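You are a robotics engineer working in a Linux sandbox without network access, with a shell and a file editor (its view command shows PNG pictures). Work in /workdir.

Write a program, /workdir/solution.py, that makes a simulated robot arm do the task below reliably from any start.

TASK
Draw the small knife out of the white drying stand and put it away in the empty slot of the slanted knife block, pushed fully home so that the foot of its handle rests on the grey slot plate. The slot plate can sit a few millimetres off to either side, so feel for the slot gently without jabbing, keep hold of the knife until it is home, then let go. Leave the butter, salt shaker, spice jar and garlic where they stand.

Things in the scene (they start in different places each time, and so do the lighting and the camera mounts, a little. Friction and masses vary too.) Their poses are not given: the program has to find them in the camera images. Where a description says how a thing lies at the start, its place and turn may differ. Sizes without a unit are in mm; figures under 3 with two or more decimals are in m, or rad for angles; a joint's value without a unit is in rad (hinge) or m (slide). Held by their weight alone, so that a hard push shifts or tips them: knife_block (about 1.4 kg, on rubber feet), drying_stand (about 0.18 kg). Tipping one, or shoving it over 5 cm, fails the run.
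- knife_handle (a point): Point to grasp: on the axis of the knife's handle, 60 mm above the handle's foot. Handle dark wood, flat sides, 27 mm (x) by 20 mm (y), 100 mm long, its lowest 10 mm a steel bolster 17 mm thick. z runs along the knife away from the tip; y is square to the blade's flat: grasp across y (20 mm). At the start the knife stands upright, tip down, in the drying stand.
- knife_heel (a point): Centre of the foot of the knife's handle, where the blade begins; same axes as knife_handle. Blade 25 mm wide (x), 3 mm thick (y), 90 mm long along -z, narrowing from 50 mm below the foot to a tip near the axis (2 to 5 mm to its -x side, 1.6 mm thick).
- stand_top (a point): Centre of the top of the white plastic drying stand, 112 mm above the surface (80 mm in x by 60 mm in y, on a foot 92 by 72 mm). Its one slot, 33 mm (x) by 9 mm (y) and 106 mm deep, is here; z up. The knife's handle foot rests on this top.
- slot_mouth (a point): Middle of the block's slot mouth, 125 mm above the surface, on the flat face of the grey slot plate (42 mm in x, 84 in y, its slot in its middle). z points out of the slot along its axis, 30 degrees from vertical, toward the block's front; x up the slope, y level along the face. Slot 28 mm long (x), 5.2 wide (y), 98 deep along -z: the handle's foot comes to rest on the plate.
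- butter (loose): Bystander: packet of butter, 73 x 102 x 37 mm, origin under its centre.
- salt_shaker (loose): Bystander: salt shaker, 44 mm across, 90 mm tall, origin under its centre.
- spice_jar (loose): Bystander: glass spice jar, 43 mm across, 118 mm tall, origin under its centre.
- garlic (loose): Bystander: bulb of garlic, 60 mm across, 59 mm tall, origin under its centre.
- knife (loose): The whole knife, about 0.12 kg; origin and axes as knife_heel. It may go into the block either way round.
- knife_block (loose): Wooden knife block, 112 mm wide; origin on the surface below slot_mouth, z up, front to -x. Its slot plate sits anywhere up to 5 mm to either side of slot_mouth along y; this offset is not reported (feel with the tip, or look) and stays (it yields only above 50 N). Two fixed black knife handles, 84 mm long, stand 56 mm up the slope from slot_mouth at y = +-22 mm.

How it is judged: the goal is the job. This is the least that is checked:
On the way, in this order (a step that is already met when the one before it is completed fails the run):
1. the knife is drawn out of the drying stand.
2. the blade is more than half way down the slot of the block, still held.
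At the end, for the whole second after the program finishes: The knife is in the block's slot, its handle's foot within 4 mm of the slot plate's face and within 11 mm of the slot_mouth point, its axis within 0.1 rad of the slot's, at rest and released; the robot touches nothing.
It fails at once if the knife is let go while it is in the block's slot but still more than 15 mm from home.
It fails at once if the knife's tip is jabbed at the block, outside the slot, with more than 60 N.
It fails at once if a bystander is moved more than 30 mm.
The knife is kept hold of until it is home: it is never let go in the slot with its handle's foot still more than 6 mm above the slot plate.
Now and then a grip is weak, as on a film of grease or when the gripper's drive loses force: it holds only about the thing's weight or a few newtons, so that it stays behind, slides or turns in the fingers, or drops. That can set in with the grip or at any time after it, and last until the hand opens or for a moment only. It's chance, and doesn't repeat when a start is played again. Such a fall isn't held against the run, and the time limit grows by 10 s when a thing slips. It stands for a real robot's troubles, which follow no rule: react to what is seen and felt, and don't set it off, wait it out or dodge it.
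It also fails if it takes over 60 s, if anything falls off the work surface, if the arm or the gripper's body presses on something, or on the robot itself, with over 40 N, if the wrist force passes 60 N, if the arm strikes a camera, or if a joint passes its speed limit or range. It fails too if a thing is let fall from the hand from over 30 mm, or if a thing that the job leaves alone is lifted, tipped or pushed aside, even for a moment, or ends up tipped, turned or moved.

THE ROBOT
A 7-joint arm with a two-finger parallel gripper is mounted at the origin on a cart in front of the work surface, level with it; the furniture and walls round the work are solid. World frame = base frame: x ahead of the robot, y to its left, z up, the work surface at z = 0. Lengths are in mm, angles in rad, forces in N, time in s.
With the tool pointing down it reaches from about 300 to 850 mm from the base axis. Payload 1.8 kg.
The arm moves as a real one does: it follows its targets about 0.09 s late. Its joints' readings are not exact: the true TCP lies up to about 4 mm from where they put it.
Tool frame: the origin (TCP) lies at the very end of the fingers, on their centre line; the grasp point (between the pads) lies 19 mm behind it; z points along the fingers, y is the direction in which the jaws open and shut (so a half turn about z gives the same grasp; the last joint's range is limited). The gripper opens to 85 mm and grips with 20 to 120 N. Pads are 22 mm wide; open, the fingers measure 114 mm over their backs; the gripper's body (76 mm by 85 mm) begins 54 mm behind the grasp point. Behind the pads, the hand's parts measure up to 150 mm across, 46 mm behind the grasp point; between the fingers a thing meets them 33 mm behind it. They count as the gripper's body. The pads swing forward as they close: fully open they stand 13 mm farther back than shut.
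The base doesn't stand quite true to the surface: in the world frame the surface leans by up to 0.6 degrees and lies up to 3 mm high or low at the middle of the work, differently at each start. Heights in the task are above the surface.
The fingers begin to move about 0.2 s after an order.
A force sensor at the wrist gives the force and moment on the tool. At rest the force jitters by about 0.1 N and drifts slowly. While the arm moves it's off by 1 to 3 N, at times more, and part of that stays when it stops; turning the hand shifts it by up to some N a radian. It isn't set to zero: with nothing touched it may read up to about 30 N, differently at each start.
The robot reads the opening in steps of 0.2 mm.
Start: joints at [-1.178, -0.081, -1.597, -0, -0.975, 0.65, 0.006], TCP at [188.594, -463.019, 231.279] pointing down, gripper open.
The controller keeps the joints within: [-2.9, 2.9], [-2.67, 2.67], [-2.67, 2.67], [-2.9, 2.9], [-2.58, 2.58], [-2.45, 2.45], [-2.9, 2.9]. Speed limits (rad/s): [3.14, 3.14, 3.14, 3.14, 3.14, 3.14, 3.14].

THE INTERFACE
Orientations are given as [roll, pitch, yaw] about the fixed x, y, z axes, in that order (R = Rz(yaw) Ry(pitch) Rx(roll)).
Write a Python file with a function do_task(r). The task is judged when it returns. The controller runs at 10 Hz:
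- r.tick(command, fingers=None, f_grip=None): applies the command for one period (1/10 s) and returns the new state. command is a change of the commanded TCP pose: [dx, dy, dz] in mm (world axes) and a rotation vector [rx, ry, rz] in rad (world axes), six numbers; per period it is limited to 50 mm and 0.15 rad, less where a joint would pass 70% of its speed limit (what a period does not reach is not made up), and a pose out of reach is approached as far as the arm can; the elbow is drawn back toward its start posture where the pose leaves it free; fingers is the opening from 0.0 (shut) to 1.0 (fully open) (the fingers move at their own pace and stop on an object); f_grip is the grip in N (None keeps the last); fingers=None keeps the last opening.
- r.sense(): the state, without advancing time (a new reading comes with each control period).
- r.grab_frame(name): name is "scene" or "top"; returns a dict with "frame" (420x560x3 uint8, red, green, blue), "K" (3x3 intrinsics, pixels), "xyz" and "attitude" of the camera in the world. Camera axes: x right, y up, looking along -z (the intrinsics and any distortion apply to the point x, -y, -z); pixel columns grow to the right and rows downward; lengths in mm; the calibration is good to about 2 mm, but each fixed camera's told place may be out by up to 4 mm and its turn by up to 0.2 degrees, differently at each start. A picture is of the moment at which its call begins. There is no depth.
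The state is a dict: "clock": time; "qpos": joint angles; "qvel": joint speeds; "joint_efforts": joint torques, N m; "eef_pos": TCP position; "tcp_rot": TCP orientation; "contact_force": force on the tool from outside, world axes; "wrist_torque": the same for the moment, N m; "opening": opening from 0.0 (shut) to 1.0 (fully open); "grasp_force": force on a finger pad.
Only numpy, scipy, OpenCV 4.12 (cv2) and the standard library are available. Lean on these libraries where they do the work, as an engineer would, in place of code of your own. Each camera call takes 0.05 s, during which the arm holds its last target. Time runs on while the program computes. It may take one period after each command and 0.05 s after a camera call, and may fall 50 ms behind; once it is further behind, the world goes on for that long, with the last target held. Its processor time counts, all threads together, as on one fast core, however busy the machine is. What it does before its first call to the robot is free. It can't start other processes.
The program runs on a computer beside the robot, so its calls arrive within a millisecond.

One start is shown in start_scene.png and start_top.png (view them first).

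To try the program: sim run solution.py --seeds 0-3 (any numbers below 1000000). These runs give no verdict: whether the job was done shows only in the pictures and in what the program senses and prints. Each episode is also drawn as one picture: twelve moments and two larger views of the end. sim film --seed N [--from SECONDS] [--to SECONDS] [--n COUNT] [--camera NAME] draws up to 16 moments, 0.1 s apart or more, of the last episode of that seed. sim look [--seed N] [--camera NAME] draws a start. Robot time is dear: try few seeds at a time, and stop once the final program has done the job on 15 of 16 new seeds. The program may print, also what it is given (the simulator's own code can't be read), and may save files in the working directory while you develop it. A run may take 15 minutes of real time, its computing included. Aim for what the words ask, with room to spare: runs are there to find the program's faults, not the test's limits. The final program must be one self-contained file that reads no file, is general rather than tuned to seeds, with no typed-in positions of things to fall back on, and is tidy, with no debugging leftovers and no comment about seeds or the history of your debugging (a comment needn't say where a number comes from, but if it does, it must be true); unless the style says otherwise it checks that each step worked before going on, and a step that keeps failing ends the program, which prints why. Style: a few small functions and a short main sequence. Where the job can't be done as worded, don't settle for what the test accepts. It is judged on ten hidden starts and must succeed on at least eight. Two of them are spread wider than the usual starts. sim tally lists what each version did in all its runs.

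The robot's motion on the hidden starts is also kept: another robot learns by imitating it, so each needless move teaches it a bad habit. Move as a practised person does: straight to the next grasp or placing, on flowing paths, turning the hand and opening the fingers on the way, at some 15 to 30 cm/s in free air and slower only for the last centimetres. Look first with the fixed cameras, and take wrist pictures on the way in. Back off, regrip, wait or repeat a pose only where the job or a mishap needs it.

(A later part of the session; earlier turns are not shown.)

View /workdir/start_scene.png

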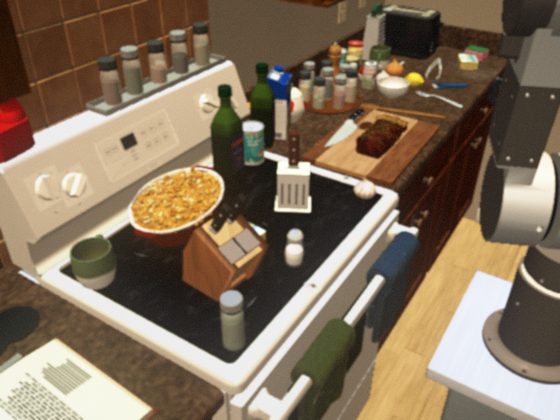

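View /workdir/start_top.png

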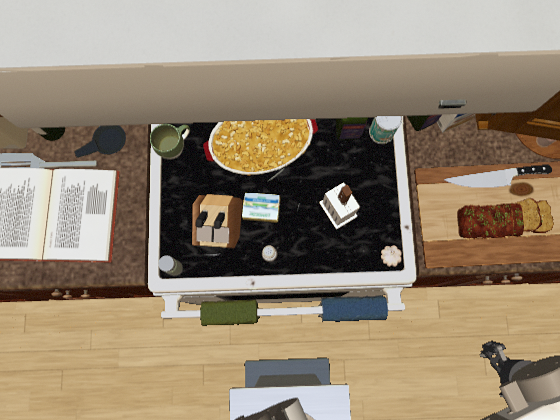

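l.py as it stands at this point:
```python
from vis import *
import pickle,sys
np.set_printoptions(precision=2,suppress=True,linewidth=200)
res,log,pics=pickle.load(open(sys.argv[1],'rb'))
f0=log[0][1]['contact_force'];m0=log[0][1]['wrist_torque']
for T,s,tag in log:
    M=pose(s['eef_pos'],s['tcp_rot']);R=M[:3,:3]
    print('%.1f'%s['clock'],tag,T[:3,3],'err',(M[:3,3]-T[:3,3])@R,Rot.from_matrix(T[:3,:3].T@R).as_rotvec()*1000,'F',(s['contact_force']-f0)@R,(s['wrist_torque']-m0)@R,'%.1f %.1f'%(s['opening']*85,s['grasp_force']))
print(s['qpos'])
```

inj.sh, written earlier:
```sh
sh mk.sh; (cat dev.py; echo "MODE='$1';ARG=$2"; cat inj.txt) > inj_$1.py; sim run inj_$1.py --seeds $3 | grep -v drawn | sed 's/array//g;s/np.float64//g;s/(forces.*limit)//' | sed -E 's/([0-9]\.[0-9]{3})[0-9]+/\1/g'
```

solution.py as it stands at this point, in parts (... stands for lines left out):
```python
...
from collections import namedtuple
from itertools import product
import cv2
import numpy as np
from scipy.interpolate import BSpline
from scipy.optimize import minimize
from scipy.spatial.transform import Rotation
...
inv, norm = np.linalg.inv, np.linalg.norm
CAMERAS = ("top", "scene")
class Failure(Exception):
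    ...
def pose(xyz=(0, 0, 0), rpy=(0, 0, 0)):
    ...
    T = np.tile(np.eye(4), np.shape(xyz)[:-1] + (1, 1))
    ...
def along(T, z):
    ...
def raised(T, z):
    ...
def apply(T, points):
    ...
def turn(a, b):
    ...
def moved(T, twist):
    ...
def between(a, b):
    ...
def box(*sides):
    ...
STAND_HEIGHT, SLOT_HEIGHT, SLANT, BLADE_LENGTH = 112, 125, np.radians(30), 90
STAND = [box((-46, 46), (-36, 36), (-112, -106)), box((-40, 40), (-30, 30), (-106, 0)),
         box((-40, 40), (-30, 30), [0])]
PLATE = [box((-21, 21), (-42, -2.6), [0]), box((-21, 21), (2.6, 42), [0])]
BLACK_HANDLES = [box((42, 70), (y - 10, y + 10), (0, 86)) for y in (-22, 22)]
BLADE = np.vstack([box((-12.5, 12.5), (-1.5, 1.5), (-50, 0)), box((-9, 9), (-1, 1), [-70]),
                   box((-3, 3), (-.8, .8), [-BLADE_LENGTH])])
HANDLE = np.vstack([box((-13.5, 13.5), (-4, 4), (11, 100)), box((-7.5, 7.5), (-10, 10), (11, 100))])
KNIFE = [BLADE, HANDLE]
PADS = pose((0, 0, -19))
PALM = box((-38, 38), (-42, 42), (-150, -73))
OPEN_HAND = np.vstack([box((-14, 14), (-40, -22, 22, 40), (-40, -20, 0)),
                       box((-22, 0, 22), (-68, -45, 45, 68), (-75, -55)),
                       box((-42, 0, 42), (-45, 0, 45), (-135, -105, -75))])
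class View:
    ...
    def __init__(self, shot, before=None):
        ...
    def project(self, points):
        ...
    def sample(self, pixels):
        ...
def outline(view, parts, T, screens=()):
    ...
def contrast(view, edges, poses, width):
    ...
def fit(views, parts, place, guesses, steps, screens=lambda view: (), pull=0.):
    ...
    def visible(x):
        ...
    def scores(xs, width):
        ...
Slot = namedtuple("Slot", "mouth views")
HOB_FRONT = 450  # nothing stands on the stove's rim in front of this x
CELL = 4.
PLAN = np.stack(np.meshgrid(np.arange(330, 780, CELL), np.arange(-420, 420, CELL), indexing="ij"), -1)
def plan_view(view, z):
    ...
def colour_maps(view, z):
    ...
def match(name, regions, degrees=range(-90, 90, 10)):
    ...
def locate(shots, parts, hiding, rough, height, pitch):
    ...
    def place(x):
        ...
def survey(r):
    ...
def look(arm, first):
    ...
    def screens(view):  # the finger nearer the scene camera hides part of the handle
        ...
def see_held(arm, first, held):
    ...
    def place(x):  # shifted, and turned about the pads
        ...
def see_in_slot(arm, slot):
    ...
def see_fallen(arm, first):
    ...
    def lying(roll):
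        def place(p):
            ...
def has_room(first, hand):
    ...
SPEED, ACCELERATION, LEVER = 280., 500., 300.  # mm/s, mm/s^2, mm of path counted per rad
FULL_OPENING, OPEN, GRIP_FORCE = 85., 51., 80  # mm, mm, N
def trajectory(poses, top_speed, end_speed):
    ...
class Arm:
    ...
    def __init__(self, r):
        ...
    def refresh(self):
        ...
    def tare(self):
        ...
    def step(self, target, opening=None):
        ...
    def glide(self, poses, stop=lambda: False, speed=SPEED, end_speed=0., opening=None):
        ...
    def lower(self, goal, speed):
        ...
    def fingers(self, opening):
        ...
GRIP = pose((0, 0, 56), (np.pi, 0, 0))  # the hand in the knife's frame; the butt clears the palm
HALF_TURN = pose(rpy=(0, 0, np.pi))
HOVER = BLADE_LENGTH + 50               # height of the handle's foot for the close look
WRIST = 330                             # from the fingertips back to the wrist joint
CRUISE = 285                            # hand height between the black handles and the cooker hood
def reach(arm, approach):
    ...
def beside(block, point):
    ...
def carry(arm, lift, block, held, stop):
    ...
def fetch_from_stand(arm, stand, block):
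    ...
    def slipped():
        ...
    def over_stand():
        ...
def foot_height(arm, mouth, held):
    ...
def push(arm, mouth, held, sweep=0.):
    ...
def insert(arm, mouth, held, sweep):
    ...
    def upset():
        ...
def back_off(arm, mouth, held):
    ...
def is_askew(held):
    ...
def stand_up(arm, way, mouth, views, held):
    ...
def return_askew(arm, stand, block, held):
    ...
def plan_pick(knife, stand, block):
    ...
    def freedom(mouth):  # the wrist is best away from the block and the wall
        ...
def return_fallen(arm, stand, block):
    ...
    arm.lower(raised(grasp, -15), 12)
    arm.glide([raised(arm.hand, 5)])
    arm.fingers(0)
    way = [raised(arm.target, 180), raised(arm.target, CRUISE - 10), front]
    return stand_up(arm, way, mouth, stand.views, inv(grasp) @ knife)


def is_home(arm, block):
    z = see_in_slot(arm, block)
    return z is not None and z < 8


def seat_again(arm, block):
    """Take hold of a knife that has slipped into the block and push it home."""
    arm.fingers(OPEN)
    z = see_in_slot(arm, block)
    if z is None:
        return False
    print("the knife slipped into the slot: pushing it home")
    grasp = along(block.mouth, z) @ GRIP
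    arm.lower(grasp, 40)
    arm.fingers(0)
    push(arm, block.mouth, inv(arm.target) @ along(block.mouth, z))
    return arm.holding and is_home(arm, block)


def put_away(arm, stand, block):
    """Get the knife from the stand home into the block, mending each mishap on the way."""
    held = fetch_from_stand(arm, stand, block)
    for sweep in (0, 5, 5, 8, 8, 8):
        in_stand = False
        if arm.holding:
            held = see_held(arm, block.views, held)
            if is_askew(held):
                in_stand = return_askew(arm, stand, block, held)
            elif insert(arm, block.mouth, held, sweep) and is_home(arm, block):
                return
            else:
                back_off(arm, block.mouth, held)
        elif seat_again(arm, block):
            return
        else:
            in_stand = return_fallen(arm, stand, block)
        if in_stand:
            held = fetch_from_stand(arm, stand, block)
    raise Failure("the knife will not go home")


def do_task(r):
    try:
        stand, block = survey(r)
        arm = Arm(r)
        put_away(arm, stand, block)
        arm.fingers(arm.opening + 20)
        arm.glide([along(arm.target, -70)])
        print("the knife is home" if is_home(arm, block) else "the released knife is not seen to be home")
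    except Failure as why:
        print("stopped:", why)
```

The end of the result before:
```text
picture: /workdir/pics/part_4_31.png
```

```bash
cd /workdir; python3 - <<'E'
import re
def rep(a,b):
    global s
    assert a in s,a
    s=s.replace(a,b)
s=open('part_find.py').read()
s=re.sub(r'(?m)^ *print\("(see|in slot|fallen)".*\n','',s)
open('part_find.py','w').write(s)
s=open('part_move.py').read()
s=re.sub(r'(?m)^ *print\("push".*\n','',s)
rep('''def is_home(arm, block):
    z = see_in_slot(arm, block)
    return z is not None and z < 8
''','''def looks_home(arm, block):
    z = see_in_slot(arm, block)
    return z is not None and z < 10


def is_home(arm, block, held):
    """True if the push ended hard where the plate is, or else if the cameras show it home."""
    stopped = arm.force @ block.mouth[:3, 2] > 6 and -4 < foot_height(arm, block.mouth, held) < 6
    return stopped or looks_home(arm, block)
''')
rep('''    push(arm, block.mouth, inv(arm.target) @ along(block.mouth, z))
    return arm.holding and is_home(arm, block)''','''    held = inv(arm.target) @ along(block.mouth, z)
    push(arm, block.mouth, held)
    if not is_home(arm, block, held):
        raise Failure("the knife is stuck in the slot")
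    return True''')
rep("sweep) and is_home(arm, block):","sweep) and is_home(arm, block, held):")
rep('''        print("the knife is home" if is_home(arm, block) else "the released knife is not seen to be home")
''','''        if not looks_home(arm, block):
            raise Failure("the released knife is not seen to be home")
        print("the knife is home")
''')
rep('''    """Take hold of a knife that has slipped into the block and push it home."""''','''    """Take hold of a knife that has slipped into the block and push it home; False if it is elsewhere."""''')
open('part_move.py','w').write(s)
E
sed -i "s/N=5 if MODE=='inslot' else 3/N=4 if MODE=='inslot' else 3/" inj.txt; sh inj.sh inslot 72 35-36;  sh inj.sh turn 0.5 25; cat solution.py
```

```text
seed 35: ran (17.27 s, 0.37 s of it while the program computed)
  peaks : {'wrist_N': 14.46, 'joint_speed': 0.4}
  printed:
    stand [ 616.76 -171.13  113.3 ] block [524.78 131.82 126.69]
    the knife slipped into the slot: pushing it home
    the knife is home
    runs/38_337_1423.pkl
seed 36: ran (19.34 s, 0.34 s of it while the program computed)
  peaks : {'wrist_N': 3.24, 'joint_speed': 0.37}
  printed:
    stand [569.04 256.31 111.18] block [ 530.08 -165.05  124.11]
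    the knife slipped into the slot: pushing it home
    the knife is home
    runs/39_320_1424.pkl
2 run
seed 25: ran (34.67 s, 0.57 s of it while the program computed)
  peaks : {'wrist_N': 19.88, 'joint_speed': 0.45}
  printed:
    stand [600.07 223.31 111.71] block [ 525.93 -192.76  124.55]
    the knife has turned in the fingers: standing it up to grip it again
    the knife is not home: backing off to look again
    the knife is home
    runs/40_334_1431.pkl
1 run
"""Move the small knife from the drying stand into the empty slot of the knife block.

Poses are 4x4 matrices in mm. The two fixed cameras find the stand and the slot plate, then
measure the held knife against the plate, which cancels the cameras' and the arm's errors.
The wrist force guides the blade down the slot.
"""
from collections import namedtuple
from itertools import product

import cv2
import numpy as np
from scipy.interpolate import BSpline
from scipy.optimize import minimize
from scipy.spatial.transform import Rotation

cv2.setNumThreads(1)
inv, norm = np.linalg.inv, np.linalg.norm
CAMERAS = ("top", "scene")


class Failure(Exception):
    """A step that cannot be completed."""


# ---------------------------------------------------------------- geometry

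def pose(xyz=(0, 0, 0), rpy=(0, 0, 0)):
    """One pose, or a stack of them if xyz and rpy are stacks."""
    T = np.tile(np.eye(4), np.shape(xyz)[:-1] + (1, 1))
    T[..., :3, :3] = Rotation.from_euler("xyz", rpy).as_matrix()
    T[..., :3, 3] = xyz
    return T


def along(T, z):
    return T @ pose((0, 0, z))


def raised(T, z):
    return pose((0, 0, z)) @ T


def apply(T, points):
    return points @ T[:3, :3].T + T[:3, 3]


def turn(a, b):
    """Rotation vector, in world axes, from pose a to pose b."""
    return Rotation.from_matrix(b[:3, :3] @ a[:3, :3].T).as_rotvec()


def moved(T, twist):
    """Pose T shifted and turned by six numbers in world axes."""
    out = T.copy()
    out[:3, 3] += twist[:3]
    out[:3, :3] = Rotation.from_rotvec(twist[3:]).as_matrix() @ T[:3, :3]
    return out


def between(a, b):
    return np.r_[b[:3, 3] - a[:3, 3], turn(a, b)]


def box(*sides):
    """All combinations of the values: a box's corners, or a grid."""
    return np.array(list(product(*sides)), float)


# Models are lists of convex parts, each given by its corners; later parts hide earlier ones.
STAND_HEIGHT, SLOT_HEIGHT, SLANT, BLADE_LENGTH = 112, 125, np.radians(30), 90
STAND = [box((-46, 46), (-36, 36), (-112, -106)), box((-40, 40), (-30, 30), (-106, 0)),
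         box((-40, 40), (-30, 30), [0])]
PLATE = [box((-21, 21), (-42, -2.6), [0]), box((-21, 21), (2.6, 42), [0])]
BLACK_HANDLES = [box((42, 70), (y - 10, y + 10), (0, 86)) for y in (-22, 22)]
BLADE = np.vstack([box((-12.5, 12.5), (-1.5, 1.5), (-50, 0)), box((-9, 9), (-1, 1), [-70]),
                   box((-3, 3), (-.8, .8), [-BLADE_LENGTH])])
HANDLE = np.vstack([box((-13.5, 13.5), (-4, 4), (11, 100)), box((-7.5, 7.5), (-10, 10), (11, 100))])
KNIFE = [BLADE, HANDLE]
PADS = pose((0, 0, -19))
PALM = box((-38, 38), (-42, 42), (-150, -73))
OPEN_HAND = np.vstack([box((-14, 14), (-40, -22, 22, 40), (-40, -20, 0)),
                       box((-22, 0, 22), (-68, -45, 45, 68), (-75, -55)),
                       box((-42, 0, 42), (-45, 0, 45), (-135, -105, -75))])


# ---------------------------------------------------------------- vision

class View:
    """One picture with its camera; `before` is the same camera's first picture."""

    def __init__(self, shot, before=None):
        self.image, self.before = shot["frame"].astype(np.float32), before
        self.eye = np.array(shot["xyz"], float) if before is None else before.eye
        self.matrix = shot["K"] @ np.diag([1, -1, -1]) @ pose(rpy=shot["attitude"])[:3, :3].T

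    def project(self, points):
        q = (points - self.eye) @ self.matrix.T
        return (q[..., :2] / q[..., 2:]).astype(np.float32)

    def sample(self, pixels):
        return cv2.remap(self.image, pixels, None, cv2.INTER_LINEAR)


def outline(view, parts, T, screens=()):
    """Points on a model's visible silhouettes, with their normals in the picture."""
    hulls = [cv2.convexHull(view.project(p))[:, 0] for p in [*(apply(T, p) for p in parts), *screens]]
    points, normals = [], []
    for i, part in enumerate(parts):
        pixels = view.project(apply(T, part))
        ring = cv2.convexHull(pixels, returnPoints=False)[:, 0]
        for a, b in zip(ring, np.roll(ring, 1)):
            edge = pixels[b] - pixels[a]
            count = int(norm(edge) / 1.5)
            for u in (np.arange(count) + .5) / max(count, 1):
                pixel = (pixels[a] + u * edge).tolist()
                if all(cv2.pointPolygonTest(h, pixel, True) < -.3 for h in hulls[i + 1:]):
                    points.append(part[a] + u * (part[b] - part[a]))
                    normals.append(edge[::-1] * (1, -1) / norm(edge))
    return np.reshape(points, (-1, 3)), np.float32(normals).reshape(-1, 2)


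def contrast(view, edges, poses, width):
    """Colour step across each outline point, per pose; steps seen before do not count."""
    points, normals = edges
    pixels = view.project(points @ poses[:, :3, :3].transpose(0, 2, 1) + poses[:, None, :3, 3])
    one, other = pixels + width * normals, pixels - width * normals
    step = view.sample(one) - view.sample(other)
    size = np.einsum("ijk,ijk->ij", step, step)
    if view.before is not None:
        step -= view.before.sample(one) - view.before.sample(other)
        size = np.minimum(size, np.einsum("ijk,ijk->ij", step, step))
    return np.sqrt(size / (size + 60 ** 2))


def fit(views, parts, place, guesses, steps, screens=lambda view: (), pull=0.):
    """Fit the model at pose place(x) to the pictures' edges; returns x and the mean contrast.

    `pull` draws x toward the middle of the guesses, where the pictures leave it open.
    """
    def visible(x):
        outlines = [(view, outline(view, parts, place(x), screens(view))) for view in views]
        return [(view, edges) for view, edges in outlines if len(edges[0])]

    def scores(xs, width):
        poses = place(xs)
        found = np.hstack([contrast(view, edges, poses, width) for view, edges in seen])
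        return found.mean(1) - pull * ((xs - middle)[:, :3] ** 2).sum(1)

    middle = guesses.mean(0)
    seen = visible(middle)
    if not seen:
        return middle, 0.
    x = guesses[scores(guesses, 1.).argmax()]
    for width, size in ((1., 1), (.7, .3)):
        seen = visible(x) or seen
        best = minimize(lambda x: -scores(x[None], width)[0], x, method="Nelder-Mead", options=dict(
            initial_simplex=np.vstack([x, x + size * np.diag(steps)]), xatol=.1, fatol=.0005))
        x = best.x
    return x, -best.fun


# A slot's mouth (z out of it), and the first pictures, their cameras shifted to agree on it.
Slot = namedtuple("Slot", "mouth views")
HOB_FRONT = 450  # nothing stands on the stove's rim in front of this x
CELL = 4.
PLAN = np.stack(np.meshgrid(np.arange(330, 780, CELL), np.arange(-420, 420, CELL), indexing="ij"), -1)


def plan_view(view, z):
    """The work area as seen on the level plane at height z."""
    return view.sample(view.project(np.dstack([PLAN, np.full(PLAN.shape[:2], z)])))


def colour_maps(view, z):
    image = plan_view(view, z)
    dark, light = np.percentile(image[::2, ::2], [10, 97], axis=(0, 1))
    image = (image - dark) / (light - dark)
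    high, low, warm = image.max(2), image.min(2), image[..., 0] - image[..., 2]
    return dict(white=low > .75, grey=(low > .75 * high) & (high > .22) & (high < .9),
                wood=(warm > .3 * high) & (high > .2),
                brown=(warm > .25 * high) & (warm > .05) & (high < .6))


def match(name, regions, degrees=range(-90, 90, 10)):
    """Place and yaw at which each colour map best fills its region(x, |y|)."""
    u, v = np.mgrid[-24:25, -24:25] * CELL
    found = []
    for yaw in np.radians(degrees):
        x, y = u * np.cos(yaw) + v * np.sin(yaw), abs(v * np.cos(yaw) - u * np.sin(yaw))
        score = np.mean([cv2.filter2D(np.float32(mask), -1, region(x, y) / region(x, y).sum(),
                                      borderType=cv2.BORDER_CONSTANT) for mask, region in regions], 0)
        found.append((score.max(), *PLAN.reshape(-1, 2)[score.argmax()], yaw))
    score, *place = max(found)
    if score < .7:
        raise Failure(f"cannot find the {name}")
    return place


def locate(shots, parts, hiding, rough, height, pitch):
    """Refine a standing thing's rough place and yaw in both pictures."""
    def place(x):
        return pose(x * (1, 1, 0) + (0, 0, height), x * (0, 0, .02) + (0, pitch, 0))

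    views, x, seen = [View(shot) for shot in shots], np.multiply(rough, (1, 1, 50)), []
    for view, shifts, turns in zip(views, (range(-4, 5, 2), range(-20, 21, 2)), (range(-8, 9, 2), [0])):
        screens = [apply(place(x), part) for part in hiding]
        x, _ = fit([view], parts, place, x + box(shifts, shifts, turns), (2, 2, 3), lambda _: screens)
        seen.append(place(x))
    # Least squares over the two lines of sight and, a little firmer, the known height.
    rays = [(T[:3, 3] - view.eye) / norm(T[:3, 3] - view.eye) for T, view in zip(seen, views)]
    weights = [np.eye(3) - np.outer(ray, ray) for ray in rays] + [np.diag([0, 0, 2.])]
    best = seen[0].copy()
    best[:3, 3] = np.linalg.solve(sum(weights), sum(w @ T[:3, 3] for w, T in zip(weights, seen + seen[:1])))
    for view, T in zip(views, seen):
        view.eye += best[:3, 3] - T[:3, 3]
    return Slot(best, views)


def survey(r):
    """Find the slots of the stand and of the block."""
    shots = [r.grab_frame(name) for name in CAMERAS]
    rim, butt, face = (colour_maps(View(shots[0]), z) for z in (STAND_HEIGHT, STAND_HEIGHT + 83, SLOT_HEIGHT))
    rough = match("drying stand with the knife", [
        (rim["white"] | rim["brown"], lambda x, y: (abs(x) < 39) & (y < 29) & ((abs(x) > 30) | (y > 20))),
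        (rim["white"], lambda x, y: (abs(x) < 39) & (y < 29)),
        (~rim["white"], lambda x, y: (abs(x) < 48) & (y < 38) & ((abs(x) > 41) | (y > 31))),
        (butt["brown"], lambda x, y: (abs(x) < 12) & (y < 9))])
    stand = locate(shots, STAND, [HANDLE], rough, STAND_HEIGHT, 0)
    rough = match("slot plate", [
        (face["grey"], lambda x, y: (abs(x) < 17) & (y < 41)),
        (~face["grey"], lambda x, y: (abs(x) < 30) & (y < 54) & ((abs(x) > 19) | (y > 43))),
        (face["wood"], lambda x, y: (y < 46) & (abs(x) > 20) & (x > -27) & (x < 70))])
    return stand, locate(shots, PLATE, BLACK_HANDLES, rough, SLOT_HEIGHT, -SLANT)


def look(arm, first):
    """New pictures and the hand's pose, as if all taken at one instant."""
    views, hands = [], []
    for name, before in zip(CAMERAS, first):
        hands.append(arm.refresh())
        views.append(View(arm.r.grab_frame(name), before))
    views[0].eye = views[0].eye + hands[1][:3, 3] - hands[0][:3, 3]
    hand = hands[1]

    def screens(view):  # the finger nearer the scene camera hides part of the handle
        side = np.sign(apply(inv(hand), view.eye)[1])
        finger = [box((-11, 11), (10 * side, 24 * side), (-60, 0))] if view is views[1] else []
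        return [apply(hand, part) for part in [PALM, *finger]]

    return views, hand, screens


def see_held(arm, first, held):
    """Measure the knife's pose in the hand's frame, starting from the belief `held`."""
    views, hand, screens = look(arm, first)

    def place(x):  # shifted, and turned about the pads
        return hand @ PADS @ pose(x[..., :3], x[..., 3:] * (0, .01, 0)) @ inv(PADS) @ held

    near = box(range(-9, 10, 3), range(-15, 16, 3), range(-8, 9, 4), [0])
    far = box(range(-8, 9, 4), [0], range(-12, 49, 4), range(-60, 61, 3))
    rough, _ = fit(views[1:], KNIFE, place, far, (2, 0, 2, 2), screens)
    steady = fit(views, KNIFE, place, near, (2, 2, 2, 0), screens, 2e-4)
    slipped = fit(views, KNIFE, place, rough + near, (2, 2, 2, 2), screens, 2e-4)
    x, score = slipped if slipped[1] > steady[1] + .01 else steady
    if score < .3:
        raise Failure("cannot see the knife in the hand")
    return inv(hand) @ place(x)


def see_in_slot(arm, slot):
    """Height of the handle's foot over the plate; None if no handle stands in the slot."""
    views, _, screens = look(arm, slot.views)
    x, score = fit(views, [HANDLE], lambda x: slot.mouth @ pose(x, 0 * x),
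                   box((-2, 0, 2), [0], range(-2, 50, 2)), (1, 1, 1), screens)
    return x[2] if score > .48 else None


def see_fallen(arm, first):
    """Pose of the knife lying on the hob, on a flat side or on a narrow one."""
    views, _, _ = look(arm, first)
    new = norm(plan_view(views[0], 12) - plan_view(first[0], 12), axis=2) > 30
    brown = colour_maps(views[0], 12)["brown"]
    x, y, yaw = match("fallen knife", [
        (new & brown, lambda x, y: (x > 14) & (x < 95) & (y < 9)),
        (new & ~brown, lambda x, y: (x > -50) & (x < 8) & (y < 3)),
        (~new, lambda x, y: (abs(x) < 90) & (y > 19) & (y < 28))], range(0, 360, 6))
    shifts = range(-6, 7, 3)
    guesses = (x, y, 12, 100 * yaw, 0) + box(shifts, shifts, range(-8, 9, 4), shifts, (-10, 0, 10))

    def lying(roll):
        def place(p):
            heading = pose(p[..., :3], p[..., [3, 4, 3]] * (0, .01, .01))
            return heading @ pose(rpy=(0, np.pi / 2, 0)) @ pose(rpy=(0, 0, roll))

        p, score = fit(views, KNIFE, place, guesses, (2, 2, 2, 2, 3))
        return score, place(p)

    score, knife = max(lying(0), lying(np.pi / 2), key=lambda found: found[0])
    if score < .35:
        raise Failure("cannot make out how the fallen knife lies")
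    return knife


def has_room(first, hand):
    """True if one camera or the other saw bare, dark hob past every low point of the hand."""
    points = apply(hand, OPEN_HAND)
    points = points[(points[:, 2] < SLOT_HEIGHT) & (points[:, 0] > HOB_FRONT)][None]
    if not points.size:
        return True
    bare = [view.sample(view.project(points)).max(2) < np.percentile(plan_view(view, 0), 10) + 50
            for view in first]
    return np.any(bare, axis=0).all()


# ---------------------------------------------------------------- arm

SPEED, ACCELERATION, LEVER = 280., 500., 300.  # mm/s, mm/s^2, mm of path counted per rad
FULL_OPENING, OPEN, GRIP_FORCE = 85., 51., 80  # mm, mm, N


def trajectory(poses, top_speed, end_speed):
    """One pose per period along a B-spline, slowing for its bends and ends."""
    degree = min(2, len(poses) - 1)
    knots = np.r_[[0] * degree, np.linspace(0, 1, len(poses) - degree + 1), [1] * degree]
    path = BSpline(knots, [between(poses[0], T) for T in poses], degree)(np.linspace(0, 1, 200))
    chords = np.diff(path, axis=0) * np.repeat([1, LEVER], 3)
    ds = norm(chords, axis=1) + 1e-9
    s = np.r_[0, np.cumsum(ds)]
    bend = norm(np.diff(chords / ds[:, None], axis=0), axis=1) / ds[1:] + 1e-9
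    limit = np.r_[0, np.minimum(top_speed ** 2, 2 * ACCELERATION / bend), end_speed ** 2]
    speed = np.sqrt((limit + 2 * ACCELERATION * abs(s - s[:, None])).min(1))
    t = np.r_[0, np.cumsum(2 * ds / (speed[1:] + speed[:-1]))]
    times = np.linspace(0, t[-1], int(t[-1] * 10) + 2)[1:]
    return [moved(poses[0], twist) for twist in np.transpose([np.interp(times, t, c) for c in path.T])]


class Arm:
    """Keeps the commanded pose and the latest readings."""

    def __init__(self, r):
        self.r, self.samples, self.zero = r, 0, 0.
        self.target = self.refresh()
        self.tare()

    def refresh(self):
        state = self.r.sense()
        self.hand = pose(state["eef_pos"], state["tcp_rot"])
        self.force = state["contact_force"] - self.zero
        self.opening = FULL_OPENING * state["opening"]
        self.holding = 12 < self.opening < 32
        self.weak = state["grasp_force"] < GRIP_FORCE / 2
        return self.hand

    def tare(self):
        self.zero, self.force = self.zero + self.force, np.zeros(3)

    def step(self, target, opening=None):
        fingers = None if opening is None else opening / FULL_OPENING
        self.r.tick(between(self.target, target), fingers=fingers, f_grip=GRIP_FORCE)
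        self.target = target
        self.refresh()

    def glide(self, poses, stop=lambda: False, speed=SPEED, end_speed=0., opening=None):
        """Follow one smooth path past the poses to the last; False if `stop` cut it short."""
        for target in trajectory([self.target, *poses], speed, end_speed):
            last = self.target
            self.step(target, opening)
            # The commanded pose is not reported: average out what the arm's lag does not explain.
            self.samples += 1
            error = between(target, self.hand) + .82 * between(last, target)
            self.target = moved(target, error / min(self.samples + 2, 60))
            if stop():
                return False
            if norm(self.force) > 30 or norm(error[:3]) > 30:
                raise Failure("the arm is held up on its way")
        return True

    def lower(self, goal, speed):
        """Move to the goal, or until something is touched."""
        self.tare()
        self.glide([goal], lambda: self.force[2] > 5, speed)

    def fingers(self, opening):
        """Open or close the fingers and wait until they have stopped."""
        for i in range(15):
            before = self.opening
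            self.step(self.target, opening)
            if i > 1 and (abs(self.opening - before) < 1 or not (opening or self.weak)):
                break


# ---------------------------------------------------------------- steps

GRIP = pose((0, 0, 56), (np.pi, 0, 0))  # the hand in the knife's frame; the butt clears the palm
HALF_TURN = pose(rpy=(0, 0, np.pi))
HOVER = BLADE_LENGTH + 50               # height of the handle's foot for the close look
WRIST = 330                             # from the fingertips back to the wrist joint
CRUISE = 285                            # hand height between the black handles and the cooker hood


def reach(arm, approach):
    """Go over everything, opening the fingers, then in along the approach poses."""
    over = moved(arm.target, .12 * between(arm.target, approach[0]))
    arm.glide([raised(over, max(CRUISE - over[2, 3], 0)), *approach], opening=OPEN)


def beside(block, point):
    """The knife's pose at the block's side toward the point, in front of the black handles."""
    return block.mouth @ pose((-5, np.clip(apply(inv(block.mouth), point)[1], -90, 90), HOVER + 25))


def carry(arm, lift, block, held, stop):
    """Lift and bring the knife over the block's slot, tip down for as long as may be."""
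    side = beside(block, lift[-1][:3, 3])
    upright = along(side, -BLADE_LENGTH) @ pose(rpy=(0, SLANT, 0)) @ pose((0, 0, BLADE_LENGTH - 10))
    upright[:2, 3] += .3 * between(upright, lift[-1])[:2]
    path = [upright, side, along(block.mouth, HOVER + 20), along(block.mouth, HOVER)]
    return arm.glide(lift + [T @ inv(held) for T in path], stop)


def fetch_from_stand(arm, stand, block):
    """Draw the knife and carry it to the block, gripping afresh if it slips in the stand."""
    def slipped():
        return not arm.holding or (arm.weak and arm.hand[2, 3] < grasp[2, 3] + 70)

    def over_stand():
        return norm(between(grasp, arm.hand)[:2]) < 25

    # The farther the stand, the more the hand leans back, to keep the wrist clear of the hood.
    lean = np.interp(stand.mouth[0, 3], (560, 660), (0, .26))
    grasp = stand.mouth @ GRIP @ PADS @ pose(rpy=(0, lean, 0)) @ inv(PADS)
    held = inv(grasp) @ stand.mouth
    if not over_stand() or norm(turn(arm.hand, grasp)) > .7:
        reach(arm, [raised(grasp, 130), raised(grasp, 60), grasp])
    for _ in range(4):
        if norm(between(arm.target, grasp)) > 1:
            arm.glide([grasp])
        arm.fingers(0)
        lift = [raised(grasp, 100), raised(grasp, 150)]
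        if not arm.holding or carry(arm, lift, block, held, slipped) or not over_stand():
            return held
        print("the knife slipped in the stand: gripping it again")
        if arm.holding:
            arm.lower(grasp, 40)
        arm.fingers(OPEN)
    raise Failure("the knife keeps slipping in the stand")


def foot_height(arm, mouth, held):
    return (inv(mouth) @ arm.hand @ held)[2, 3]


def push(arm, mouth, held, sweep=0.):
    """Slide the knife down a slot, yielding sideways, until something stops it.

    A tip that lands beside the slot is stroked up to `sweep` mm to either side to find it.
    """
    arm.tare()
    offset = (inv(mouth) @ arm.target @ held)[:3, 3]
    strokes = list(np.repeat([.8, -.8, -.8], round(sweep / .8)))
    pressed, slipped, was_weak = 0, False, arm.weak
    while arm.holding and pressed < 2 and offset[2] > -15:
        force, z = arm.force @ mouth[:3, :3], foot_height(arm, mouth, held)
        slipped |= arm.weak
        if z > BLADE_LENGTH - 10 and slipped and not was_weak:
            return
        if z > BLADE_LENGTH - 10 and force[2] > 2.5:
            if not strokes or norm(force[:2]) > 5:
                return
            offset[1:] += strokes.pop(0), .1 * max(force[2] - 6, 0)
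        else:
            if z < BLADE_LENGTH:
                offset[:2] += np.clip(.25 * (force[:2] - np.clip(force[:2], -1, 1)), -1, 1)
            # Slow at the mouth and at home, and after a weak grip, when home may come early.
            pace = np.interp(z, (6, 16, 80, 88, 96, 106), (1, 3.5, 3.5, 1.3, 1.3, 4))
            offset[2] -= min(pace, 1.5 if slipped else pace) * np.clip(1 - force[2] / 8, -1, 1)
            pressed = pressed + 1 if force[2] > 6 else 0
        arm.step(mouth @ pose(offset) @ inv(held))


def insert(arm, mouth, held, sweep):
    """Line the tip up with a slot and push the knife in; True if the blade went in."""
    def upset():
        return not arm.holding or (arm.weak and not was_weak) or arm.force @ mouth[:3, 2] > 5

    was_weak = arm.weak
    arm.tare()
    if arm.glide([along(mouth, BLADE_LENGTH + z) @ inv(held) for z in (28, 15)], upset, 60, 40):
        push(arm, mouth, held, sweep)
    return arm.holding and foot_height(arm, mouth, held) < BLADE_LENGTH - 10


def back_off(arm, mouth, held):
    """Draw the knife back until its tip is well clear, for another look."""
    if arm.holding:
        print("the knife is not home: backing off to look again")
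        way = max(BLADE_LENGTH + 25 - foot_height(arm, mouth, held), 2)
        arm.tare()
        arm.glide([pose(way * mouth[:3, 2]) @ arm.target], lambda: not arm.holding, 100)


def is_askew(held):
    """True if the knife has turned in the fingers by more than the hand's lean can make up."""
    return not -.4 < turn(inv(GRIP), held)[1] < .2


def stand_up(arm, way, mouth, views, held):
    """Stand the held knife in the drying stand and let go; False if it is lost on the way."""
    over = [along(mouth, z) @ inv(held) for z in (HOVER + 25, HOVER)]
    arm.glide(way + over, lambda: not arm.holding)
    for sweep in (0, 5, 8):
        if arm.holding:
            held = see_held(arm, views, held)
            if not insert(arm, mouth, held, sweep):
                back_off(arm, mouth, held)
                continue
        arm.fingers(OPEN)
        return norm(between(mouth, arm.hand @ held)[:2]) < 15
    raise Failure("the knife will not go back into the stand")


def return_askew(arm, stand, block, held):
    print("the knife has turned in the fingers: standing it up to grip it again")
    shift = between(along(block.mouth, HOVER), beside(block, stand.mouth[:3, 3]))
    return stand_up(arm, [moved(arm.target, shift)], *stand, held)


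def plan_pick(knife, stand, block):
    """A grasp with room for the hand, leaning over the butt, and the way round to stand the knife."""
    axis = knife[:3, 2]
    heading = pose(rpy=(0, 0, np.arctan2(-axis[1], -axis[0])))
    for lean, z in product((.6, .35), (70, 45)):
        grasp = pose(knife[:3, 3] + z * axis) @ heading @ pose(rpy=(np.pi, -lean, 0))
        if along(grasp, -WRIST)[0, 3] < 700 and has_room(block.views, grasp):
            break
    else:
        raise Failure("there is no room for the hand where the knife has fallen")

    def freedom(mouth):  # the wrist is best away from the block and the wall
        wrist = along(mouth @ inv(knife) @ grasp, -WRIST)
        return norm(between(wrist, block.mouth)[:3]) - wrist[0, 3]

    mouth = max(stand.mouth, stand.mouth @ HALF_TURN, key=freedom)
    return min(grasp, grasp @ HALF_TURN, key=lambda T: max(
        norm(turn(GRIP, T)), norm(turn(GRIP, mouth @ inv(knife) @ T)))), mouth


def return_fallen(arm, stand, block):
    print("the knife has fallen: picking it up")
    aside = along(block.mouth, HOVER + 60) @ GRIP
    reach(arm, [aside])
    knife = see_fallen(arm, block.views)
    grasp, mouth = plan_pick(knife, stand, block)
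    front = grasp.copy()  # the hand is turned here, in front of the hood
    front[[0, 2], 3] = 480, CRUISE + 30
    arm.glide([front] + [raised(grasp, z) for z in (CRUISE - 20, 150, 12)])
    arm.lower(raised(grasp, -15), 12)
    arm.glide([raised(arm.hand, 5)])
    arm.fingers(0)
    way = [raised(arm.target, 180), raised(arm.target, CRUISE - 10), front]
    return stand_up(arm, way, mouth, stand.views, inv(grasp) @ knife)


def looks_home(arm, block):
    z = see_in_slot(arm, block)
    return z is not None and z < 10


def is_home(arm, block, held):
    """True if the push ended hard where the plate is, or else if the cameras show it home."""
    stopped = arm.force @ block.mouth[:3, 2] > 6 and -4 < foot_height(arm, block.mouth, held) < 6
    return stopped or looks_home(arm, block)


def seat_again(arm, block):
    """Take hold of a knife that has slipped into the block and push it home; False if it is elsewhere."""
    arm.fingers(OPEN)
    z = see_in_slot(arm, block)
    if z is None:
        return False
    print("the knife slipped into the slot: pushing it home")
    grasp = along(block.mouth, z) @ GRIP
    arm.lower(grasp, 40)
    arm.fingers(0)
    held = inv(arm.target) @ along(block.mouth, z)
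    push(arm, block.mouth, held)
    if not is_home(arm, block, held):
        raise Failure("the knife is stuck in the slot")
    return True


def put_away(arm, stand, block):
    """Get the knife from the stand home into the block, mending each mishap on the way."""
    held = fetch_from_stand(arm, stand, block)
    for sweep in (0, 5, 5, 8, 8, 8):
        in_stand = False
        if arm.holding:
            held = see_held(arm, block.views, held)
            if is_askew(held):
                in_stand = return_askew(arm, stand, block, held)
            elif insert(arm, block.mouth, held, sweep) and is_home(arm, block, held):
                return
            else:
                back_off(arm, block.mouth, held)
        elif seat_again(arm, block):
            return
        else:
            in_stand = return_fallen(arm, stand, block)
        if in_stand:
            held = fetch_from_stand(arm, stand, block)
    raise Failure("the knife will not go home")


def do_task(r):
    try:
        stand, block = survey(r)
        arm = Arm(r)
        put_away(arm, stand, block)
        arm.fingers(arm.opening + 20)
        arm.glide([along(arm.target, -70)])
        if not looks_home(arm, block):
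            raise Failure("the released knife is not seen to be home")
        print("the knife is home")
    except Failure as why:
        print("stopped:", why)
```

```bash
cd /workdir; python3 l.py runs/39_* | grep -B4 seat_again | cut -c1-4,13-200 | awk 'NR<24||NR%4==0'; python3 l.py runs/40_* | awk '{print $1,$2}' | uniq -f1; python3 l.py runs/40_* | grep -m1 -B16 back_off | cut -c1-4,13-200
```

```text
11.7y/insert/push [ 475.35 -162.1   223.91] err [ 2.21  0.25 -1.23] [0.05 3.07 0.74] F [ 0.94 -0.69 -0.44] [ 0.01 -0.4   0.02] 22.3 0.0
11.8y/insert/push [ 475.99 -162.14  222.81] err [1.42 0.   0.76] [0.8  1.53 0.93] F [ 1.11 -0.49 -0.07] [ 0.01 -0.41  0.01] 22.3 0.0
11.9y/insert/push [ 476.66 -162.19  221.64] err [ 1.07 -0.13  0.85] [1.1  0.77 0.86] F [ 1.   -0.35 -0.34] [ 0.01 -0.42  0.01] 22.3 0.0
12.0y/insert/push [ 477.31 -162.24  220.52] err [1.61 0.08 0.56] [0.5  1.87 0.7 ] F [ 0.82 -0.56 -0.1 ] [ 0.   -0.41  0.02] 9.0 0.0
12.1y/seat_again/fingers [ 477.31 -162.24  220.52] err [ 1.09 -0.08  1.76] [0.98 0.93 0.87] F [ 0.65 -0.37  0.12] [ 0.   -0.41  0.01] 0.0 0.0
12.2y/seat_again/fingers [ 477.31 -162.24  220.52] err [ 1.08 -0.09  1.82] [0.99 0.89 0.85] F [ 0.83 -0.4  -0.43] [ 0.   -0.41  0.02] 0.0 0.0
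12.3y/seat_again/fingers [ 477.31 -162.24  220.52] err [ 0.96 -0.13  1.87] [1.11 0.66 0.88] F [ 0.35 -0.01 -0.65] [ 0.01 -0.42  0.01] 13.3 0.0
12.4y/seat_again/fingers [ 477.31 -162.24  220.52] err [ 1.12 -0.07  1.79] [0.94 0.97 0.84] F [ 0.9   0.   -0.74] [ 0.01 -0.41  0.01] 28.2 0.0
12.5y/seat_again/fingers [ 477.31 -162.24  220.52] err [ 1.07 -0.06  1.87] [0.9  1.   0.89] F [ 0.78 -0.12 -0.57] [ 0.   -0.41  0.02] 43.0 0.0
12.6y/seat_again/fingers [ 477.31 -162.24  220.52] err [ 1.23 -0.01  1.8 ] [0.77 1.3  0.84] F [ 0.97 -0.04 -0.78] [ 0.   -0.4   0.02] 50.9 0.0
12.7y/seat_again/fingers [ 477.31 -162.24  220.52] err [ 1.09 -0.06  1.86] [0.9  1.03 0.88] F [ 0.89 -0.24 -0.69] [ 0.01 -0.42  0.02] 50.9 0.0
12.9y/seat_again/lower/glide [ 478.31 -162.26  218.59] err [ 1.32  0.05 -0.07] [0.61 2.52 0.77] F [ 1.21 -0.12 -1.03] [ 0.   -0.4   0.01] 50.9 0.0
13.0y/seat_again/lower/glide [ 480.02 -162.31  215.28] err [ 0.8  -0.12 -1.16] [1.12 2.38 0.93] F [ 0.98 -0.61 -0.32] [ 0.01 -0.43  0.01] 50.9 0.0
13.1y/seat_again/lower/glide [ 481.74 -162.36  211.97] err [ 0.64 -0.13 -0.87] [1.28 2.2  1.08] F [ 0.53  0.18 -0.46] [-0.   -0.4   0.01] 50.9 0.0
13.2y/seat_again/lower/glide [ 483.45 -162.41  208.65] err [ 0.08 -0.34 -0.48] [1.81 1.13 1.2 ] F [ 1.14  0.11 -0.02] [ 0.01 -0.41  0.01] 50.9 0.0
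13.3y/seat_again/lower/glide [ 485.16 -162.45  205.34] err [-0.12 -0.38 -0.32] [1.83 0.98 1.25] F [ 1.11 -0.31 -0.38] [ 0.   -0.4   0.02] 50.9 0.0
13.4y/seat_again/lower/glide [ 486.88 -162.5   202.03] err [-0.52 -0.49 -0.14] [2.03 0.47 1.34] F [ 0.66  0.4  -0.21] [-0.   -0.4   0.01] 50.9 0.0
13.5y/seat_again/lower/glide [ 488.59 -162.55  198.72] err [-0.94 -0.58  0.06] [ 2.17 -0.    1.47] F [ 1.24  0.09 -0.36] [ 0.   -0.39  0.01] 50.9 0.0
13.6y/seat_again/lower/glide [ 490.31 -162.6   195.4 ] err [-1.48 -0.72  0.27] [ 2.47 -0.81  1.59] F [ 0.02  0.3  -0.19] [ 0.01 -0.4   0.01] 50.9 0.0
13.7y/seat_again/lower/glide [ 492.02 -162.64  192.09] err [-0.53 -0.45 -0.32] [1.85 0.63 1.29] F [ 0.71 -0.12 -0.48] [-0.   -0.38  0.02] 50.9 0.0
13.8y/seat_again/lower/glide [ 493.73 -162.69  188.78] err [ 0.55 -0.14 -0.97] [1.11 2.32 0.96] F [ 0.54  0.08 -0.36] [ 0.   -0.38  0.01] 50.9 0.0
13.9y/seat_again/lower/glide [ 495.45 -162.74  185.47] err [ 0.81 -0.09 -1.22] [1.04 2.56 0.83] F [ 0.55 -0.06 -0.37] [ 0.01 -0.39  0.01] 50.9 0.0
14.0y/seat_again/lower/glide [ 497.16 -162.79  182.16] err [ 0.98 -0.04 -1.36] [0.92 2.81 0.76] F [ 0.57  0.11 -0.72] [ 0.   -0.39  0.02] 50.9 0.0
14.1y/seat_again/lower/glide [ 498.88 -162.83  178.84] err [ 1.1  -0.01 -1.47] [0.84 2.98 0.71] F [ 0.85 -0.38 -0.4 ] [ 0.01 -0.39  0.02] 50.9 0.0
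14.5y/seat_again/fingers [ 501.61 -162.91  173.59] err [ 0.95 -0.08  1.42] [0.83 0.58 0.57] F [ 1.23 -0.01 -0.58] [-0.   -0.36  0.01] 50.9 0.0
14.9y/seat_again/push [ 502.11 -162.95  172.72] err [ 1.15 -0.02  0.31] [0.81 0.75 0.69] F [ 0.72 -0.47 -2.13] [ 0.16 -0.46  0.02] 19.0 78.0
15.3y/seat_again/push [ 504.11 -163.1   169.26] err [ 2.16  0.31 -0.3 ] [-0.11  2.52  0.19] F [ 1.01 -0.1  -0.63] [ 0.04 -0.39  0.02] 19.8 5.2
15.7y/seat_again/push [ 506.1  -163.25  165.79] err [ 2.47  0.4  -0.44] [-0.21  2.61  0.11] F [ 0.85 -0.27 -1.32] [ 0.14 -0.38  0.01] 19.8 5.3
16.1y/seat_again/push [ 508.1  -163.4   162.33] err [1.53 0.52 0.12] [-0.45  1.57  0.42] F [ 0.98 -0.12 -0.81] [ 0.02 -0.38  0.01] 19.8 5.2
16.5y/seat_again/push [ 510.09 -163.55  158.87] err [1.   0.45 0.31] [-0.36  0.64  0.42] F [ 0.71 -0.09 -1.48] [ 0.03 -0.38  0.01] 19.8 5.0
0.4 put_away/fetch_from_stand/reach/glide
5.0 put_away/fetch_from_stand/fingers
5.5 put_away/fetch_from_stand/carry/glide
9.1 put_away/return_askew/stand_up/glide
11.6 put_away/return_askew/stand_up/insert/glide
12.2 put_away/return_askew/stand_up/insert/push
13.5 put_away/return_askew/stand_up/back_off/glide
14.3 put_away/return_askew/stand_up/insert/glide
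14.7 put_away/return_askew/stand_up/insert/push
21.6 put_away/return_askew/stand_up/fingers
22.2 put_away/fetch_from_stand/glide
23.2 put_away/fetch_from_stand/fingers
23.7 put_away/fetch_from_stand/carry/glide
27.2 put_away/insert/glide
28.0 put_away/insert/push
32.1 fingers
32.6 glide
[-0.7 -0.73
11.9y/return_askew/stand_up/insert/glide [609.37 227.99 291.45] err [ 2.02  1.24 -2.86] [-1.07 -4.21 -0.06] F [-1.24  0.24  0.67] [-0.04 -0.55  0.02] 19.0 77.7
12.0y/return_askew/stand_up/insert/glide [609.56 228.16 285.89] err [ 2.49  1.   -2.6 ] [-0.81 -1.88  0.18] F [-0.48 -0.48 -0.01] [-0.04 -0.46  0.02] 19.0 77.7
12.1y/return_askew/stand_up/insert/glide [609.62 228.21 280.71] err [ 2.46  0.82 -2.46] [-0.61 -0.76  0.49] F [-1.06 -0.56  0.33] [-0.04 -0.48  0.02] 19.0 77.7
12.2y/return_askew/stand_up/insert/push [609.64 228.2  276.69] err [ 1.84  0.72 -1.93] [-0.52 -0.41  0.71] F [ 0.05 -0.48  0.09] [-0.05 -0.5   0.01] 19.0 77.7
12.3y/return_askew/stand_up/insert/push [609.64 228.2  273.66] err [ 1.96  0.72 -1.84] [-0.5   1.01  0.86] F [-1.04 -0.62  0.3 ] [-0.04 -0.49  0.02] 19.0 77.7
12.4y/return_askew/stand_up/insert/push [609.64 228.2  271.15] err [ 2.28  0.71 -2.02] [-0.47  2.29  0.97] F [-0.22 -0.34  0.33] [-0.04 -0.49  0.01] 19.0 77.7
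12.5y/return_askew/stand_up/insert/push [609.64 228.2  269.33] err [ 2.2  0.7 -1.9] [-0.45  2.83  1.05] F [-0.19 -0.4  -0.18] [-0.04 -0.5   0.01] 19.0 77.7
12.6y/return_askew/stand_up/insert/push [609.64 228.2  268.09] err [ 2.07  0.7  -1.72] [-0.44  3.18  1.1 ] F [-0.46 -0.34  0.36] [-0.04 -0.5   0.01] 19.0 77.7
12.7y/return_askew/stand_up/insert/push [609.64 228.2  266.84] err [ 2.33  0.69 -1.73] [-0.44  3.64  1.11] F [-0.38 -0.32 -0.22] [-0.05 -0.47  0.01] 19.0 77.7
12.8y/return_askew/stand_up/insert/push [609.64 228.2  265.67] err [ 1.66  0.69 -1.02] [-0.44  2.09  1.15] F [-0.19 -0.2  -0.07] [-0.04 -0.49  0.  ] 19.0 77.7
12.9y/return_askew/stand_up/insert/push [609.64 228.2  264.49] err [ 1.2   0.7  -0.52] [-0.45  1.01  1.17] F [-0.66 -0.44  0.08] [-0.04 -0.49  0.02] 19.0 77.7
13.0y/return_askew/stand_up/insert/push [609.64 228.2  263.26] err [ 1.24  0.69 -0.42] [-0.44  0.97  1.17] F [-0.59 -0.2   0.39] [-0.04 -0.48  0.01] 19.0 77.7
13.1y/return_askew/stand_up/insert/push [609.64 228.2  261.99] err [ 1.19  0.69 -0.36] [-0.43  0.78  1.19] F [-0.7  -0.57  0.14] [-0.05 -0.49  0.01] 19.0 77.7
13.2y/return_askew/stand_up/insert/push [609.64 228.2  260.53] err [ 1.22  0.69 -0.44] [-0.43  0.66  1.2 ] F [-0.51 -0.42  0.25] [-0.04 -0.48  0.01] 19.0 77.7
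13.3y/return_askew/stand_up/insert/push [609.64 228.2  258.7 ] err [ 1.48  0.68 -0.71] [-0.41  0.95  1.21] F [-0.03 -0.28 -1.18] [-0.04 -0.45  0.02] 19.0 77.9
13.4y/return_askew/stand_up/insert/push [609.64 228.2  256.92] err [ 2.89  0.69 -1.42] [-0.43  3.77  1.14] F [ 0.66 -0.41 -4.22] [-0.05 -0.45  0.02] 19.0 78.1
13.5y/return_askew/stand_up/back_off/glide [609.64 228.2  258.74] err [-0.69  0.88  2.25] [-0.7  -0.57  0.87] F [-0.97  0.35  0.41] [-0.26 -0.53 -0.04] 19.0 77.9
Traceback (most recent call last):
  File "/workdir/l.py", line 8, in <module>
    print('%.1f'%s['clock'],tag,T[:3,3],'err',(M[:3,3]-T[:3,3])@R,Rot.from_matrix(T[:3,:3].T@R).as_rotvec()*1000,'F',(s['contact_force']-f0)@R,(s['wrist_torque']-m0)@R,'%.1f %.1f'%(s['opening']*85,s['grasp_force']))
    ~~~~~^^^^^^^^^^^^^^^^^^^^^^^^^^^^^^^^^^^^^^^^^^^^^^^^^^^^^^^^^^^^^^^^^^^^^^^^^^^^^^^^^^^^^^^^^^^^^^^^^^^^^^^^^^^^^^^^^^^^^^^^^^^^^^^^^^^^^^^^^^^^^^^^^^^^^^^^^^^^^^^^^^^^^^^^^^^^^^^^^^^^^^^^^^^^^^^^^^^^^^^^^^^^^^
BrokenPipeError: [Errno 32] Broken pipe
```

```bash
cd /workdir; python3 - <<'E'
s=open('solution.py').read()
def rep(a,b):
    global s
    assert a in s,a
    s=s.replace(a,b)
rep("The wrist force guides the blade down the slot.\n","The wrist force guides the blade down the slot. A knife that turns in the fingers or falls is\nstood in the drying stand again and gripped afresh.\n")
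rep("            if i > 1 and (abs(self.opening - before) < 1 or not (opening or self.weak)):\n","            gripped = opening == 0 and not self.weak\n            if i > 2 and (gripped or abs(self.opening - before) < 1):\n")
rep("            if not insert(arm, mouth, held, sweep):\n","            if not insert(arm, mouth, held, sweep) or foot_height(arm, mouth, held) > 15:\n")
rep("PADS = pose((0, 0, -19))\n","# In the hand's frame: the grasp point, the gripper's body, and points round the opened hand.\nPADS = pose((0, 0, -19))\n")
rep("def along(T, z):\n",'def along(T, z):\n    """T shifted along its own z axis."""\n')
rep("def raised(T, z):\n",'def raised(T, z):\n    """T shifted straight up."""\n')
rep("def between(a, b):\n",'def between(a, b):\n    """The six numbers that move pose a to pose b."""\n')
rep("def colour_maps(view, z):\n",'def colour_maps(view, z):\n    """Colour classes in a plan view, with the light\'s tint and haze taken out."""\n')
rep("    def place(x):\n        return pose(x * (1, 1, 0)","    def place(x):  # x, y, and yaw in fiftieths of a rad\n        return pose(x * (1, 1, 0)")
rep("# shifted, and turned about the pads","# a shift, and a turn about the pads in hundredths of a rad")
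rep("        def place(p):\n","        def place(p):  # position, then yaw and pitch in hundredths of a rad\n")
rep("    rough, _ = fit(views[1:]","    # Two readings compete: the knife sits as it was gripped, or it has slid or turned.\n    rough, _ = fit(views[1:]")
rep("def return_askew(arm, stand, block, held):\n",'def return_askew(arm, stand, block, held):\n    """Take a turned knife back to the stand."""\n')
rep("def return_fallen(arm, stand, block):\n",'def return_fallen(arm, stand, block):\n    """Pick the knife off the hob, feeling for the surface, and take it back to the stand."""\n')
rep("def is_askew(held):","# ---------------------------------------------------------------- checks and mishaps\n\ndef is_askew(held):")
rep("def put_away(arm","# ---------------------------------------------------------------- main sequence\n\ndef put_away(arm")
rep("CELL = 4.\n","CELL = 4.        # mm per cell of the plan views\n")
open('solution.py','w').write(s)
E
python3 -m pyflakes solution.py 2>/dev/null; wc -l solution.py; sim run solution.py --seeds 100-107 | sed 's/(forces.*limit)//'
```

```text
640 solution.py
seed 100: ran (16.3 s, 0.2 s of it while the program computed)
  peaks : {'wrist_N': 15.56, 'joint_speed': 0.35}
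  printed:
    the knife is home
seed 101: ran (15.07 s, 0.27 s of it while the program computed)
  peaks : {'wrist_N': 12.05, 'joint_speed': 0.36}
  printed:
    the knife is home
seed 102: ran (15.6 s, 0.2 s of it while the program computed)
  peaks : {'wrist_N': 18.72, 'joint_speed': 0.43}
  printed:
    the knife is home
seed 103: ran (14.87 s, 0.28 s of it while the program computed)
  peaks : {'wrist_N': 14.8, 'joint_speed': 0.38}
  printed:
    the knife is home
seed 104: ran (15.48 s, 0.18 s of it while the program computed)
  peaks : {'wrist_N': 13.61, 'joint_speed': 0.37}
  printed:
    the knife is home
seed 105: ran (15.39 s, 0.19 s of it while the program computed)
  peaks : {'wrist_N': 12.07, 'joint_speed': 0.37}
  printed:
    the knife is home
seed 106: ran (14.43 s, 0.23 s of it while the program computed)
  peaks : {'wrist_N': 15.22, 'joint_speed': 0.37}
  printed:
    the knife is home
seed 107: ran (15.75 s, 0.25 s of it while the program computed)
  peaks : {'wrist_N': 13.06, 'joint_speed': 0.36}
  printed:
    the knife is home
seed 100 drawn, picture: /workdir/pics/film_71_100.png
seed 101 drawn, picture: /workdir/pics/film_71_101.png
seed 102 drawn, picture: /workdir/pics/film_71_102.png
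seed 103 drawn, picture: /workdir/pics/film_71_103.png
seed 104 drawn, picture: /workdir/pics/film_71_104.png
seed 105 drawn, picture: /workdir/pics/film_71_105.png
seed 106 drawn, picture: /workdir/pics/film_71_106.png
seed 107 drawn, picture: /workdir/pics/film_71_107.png
8 run
```

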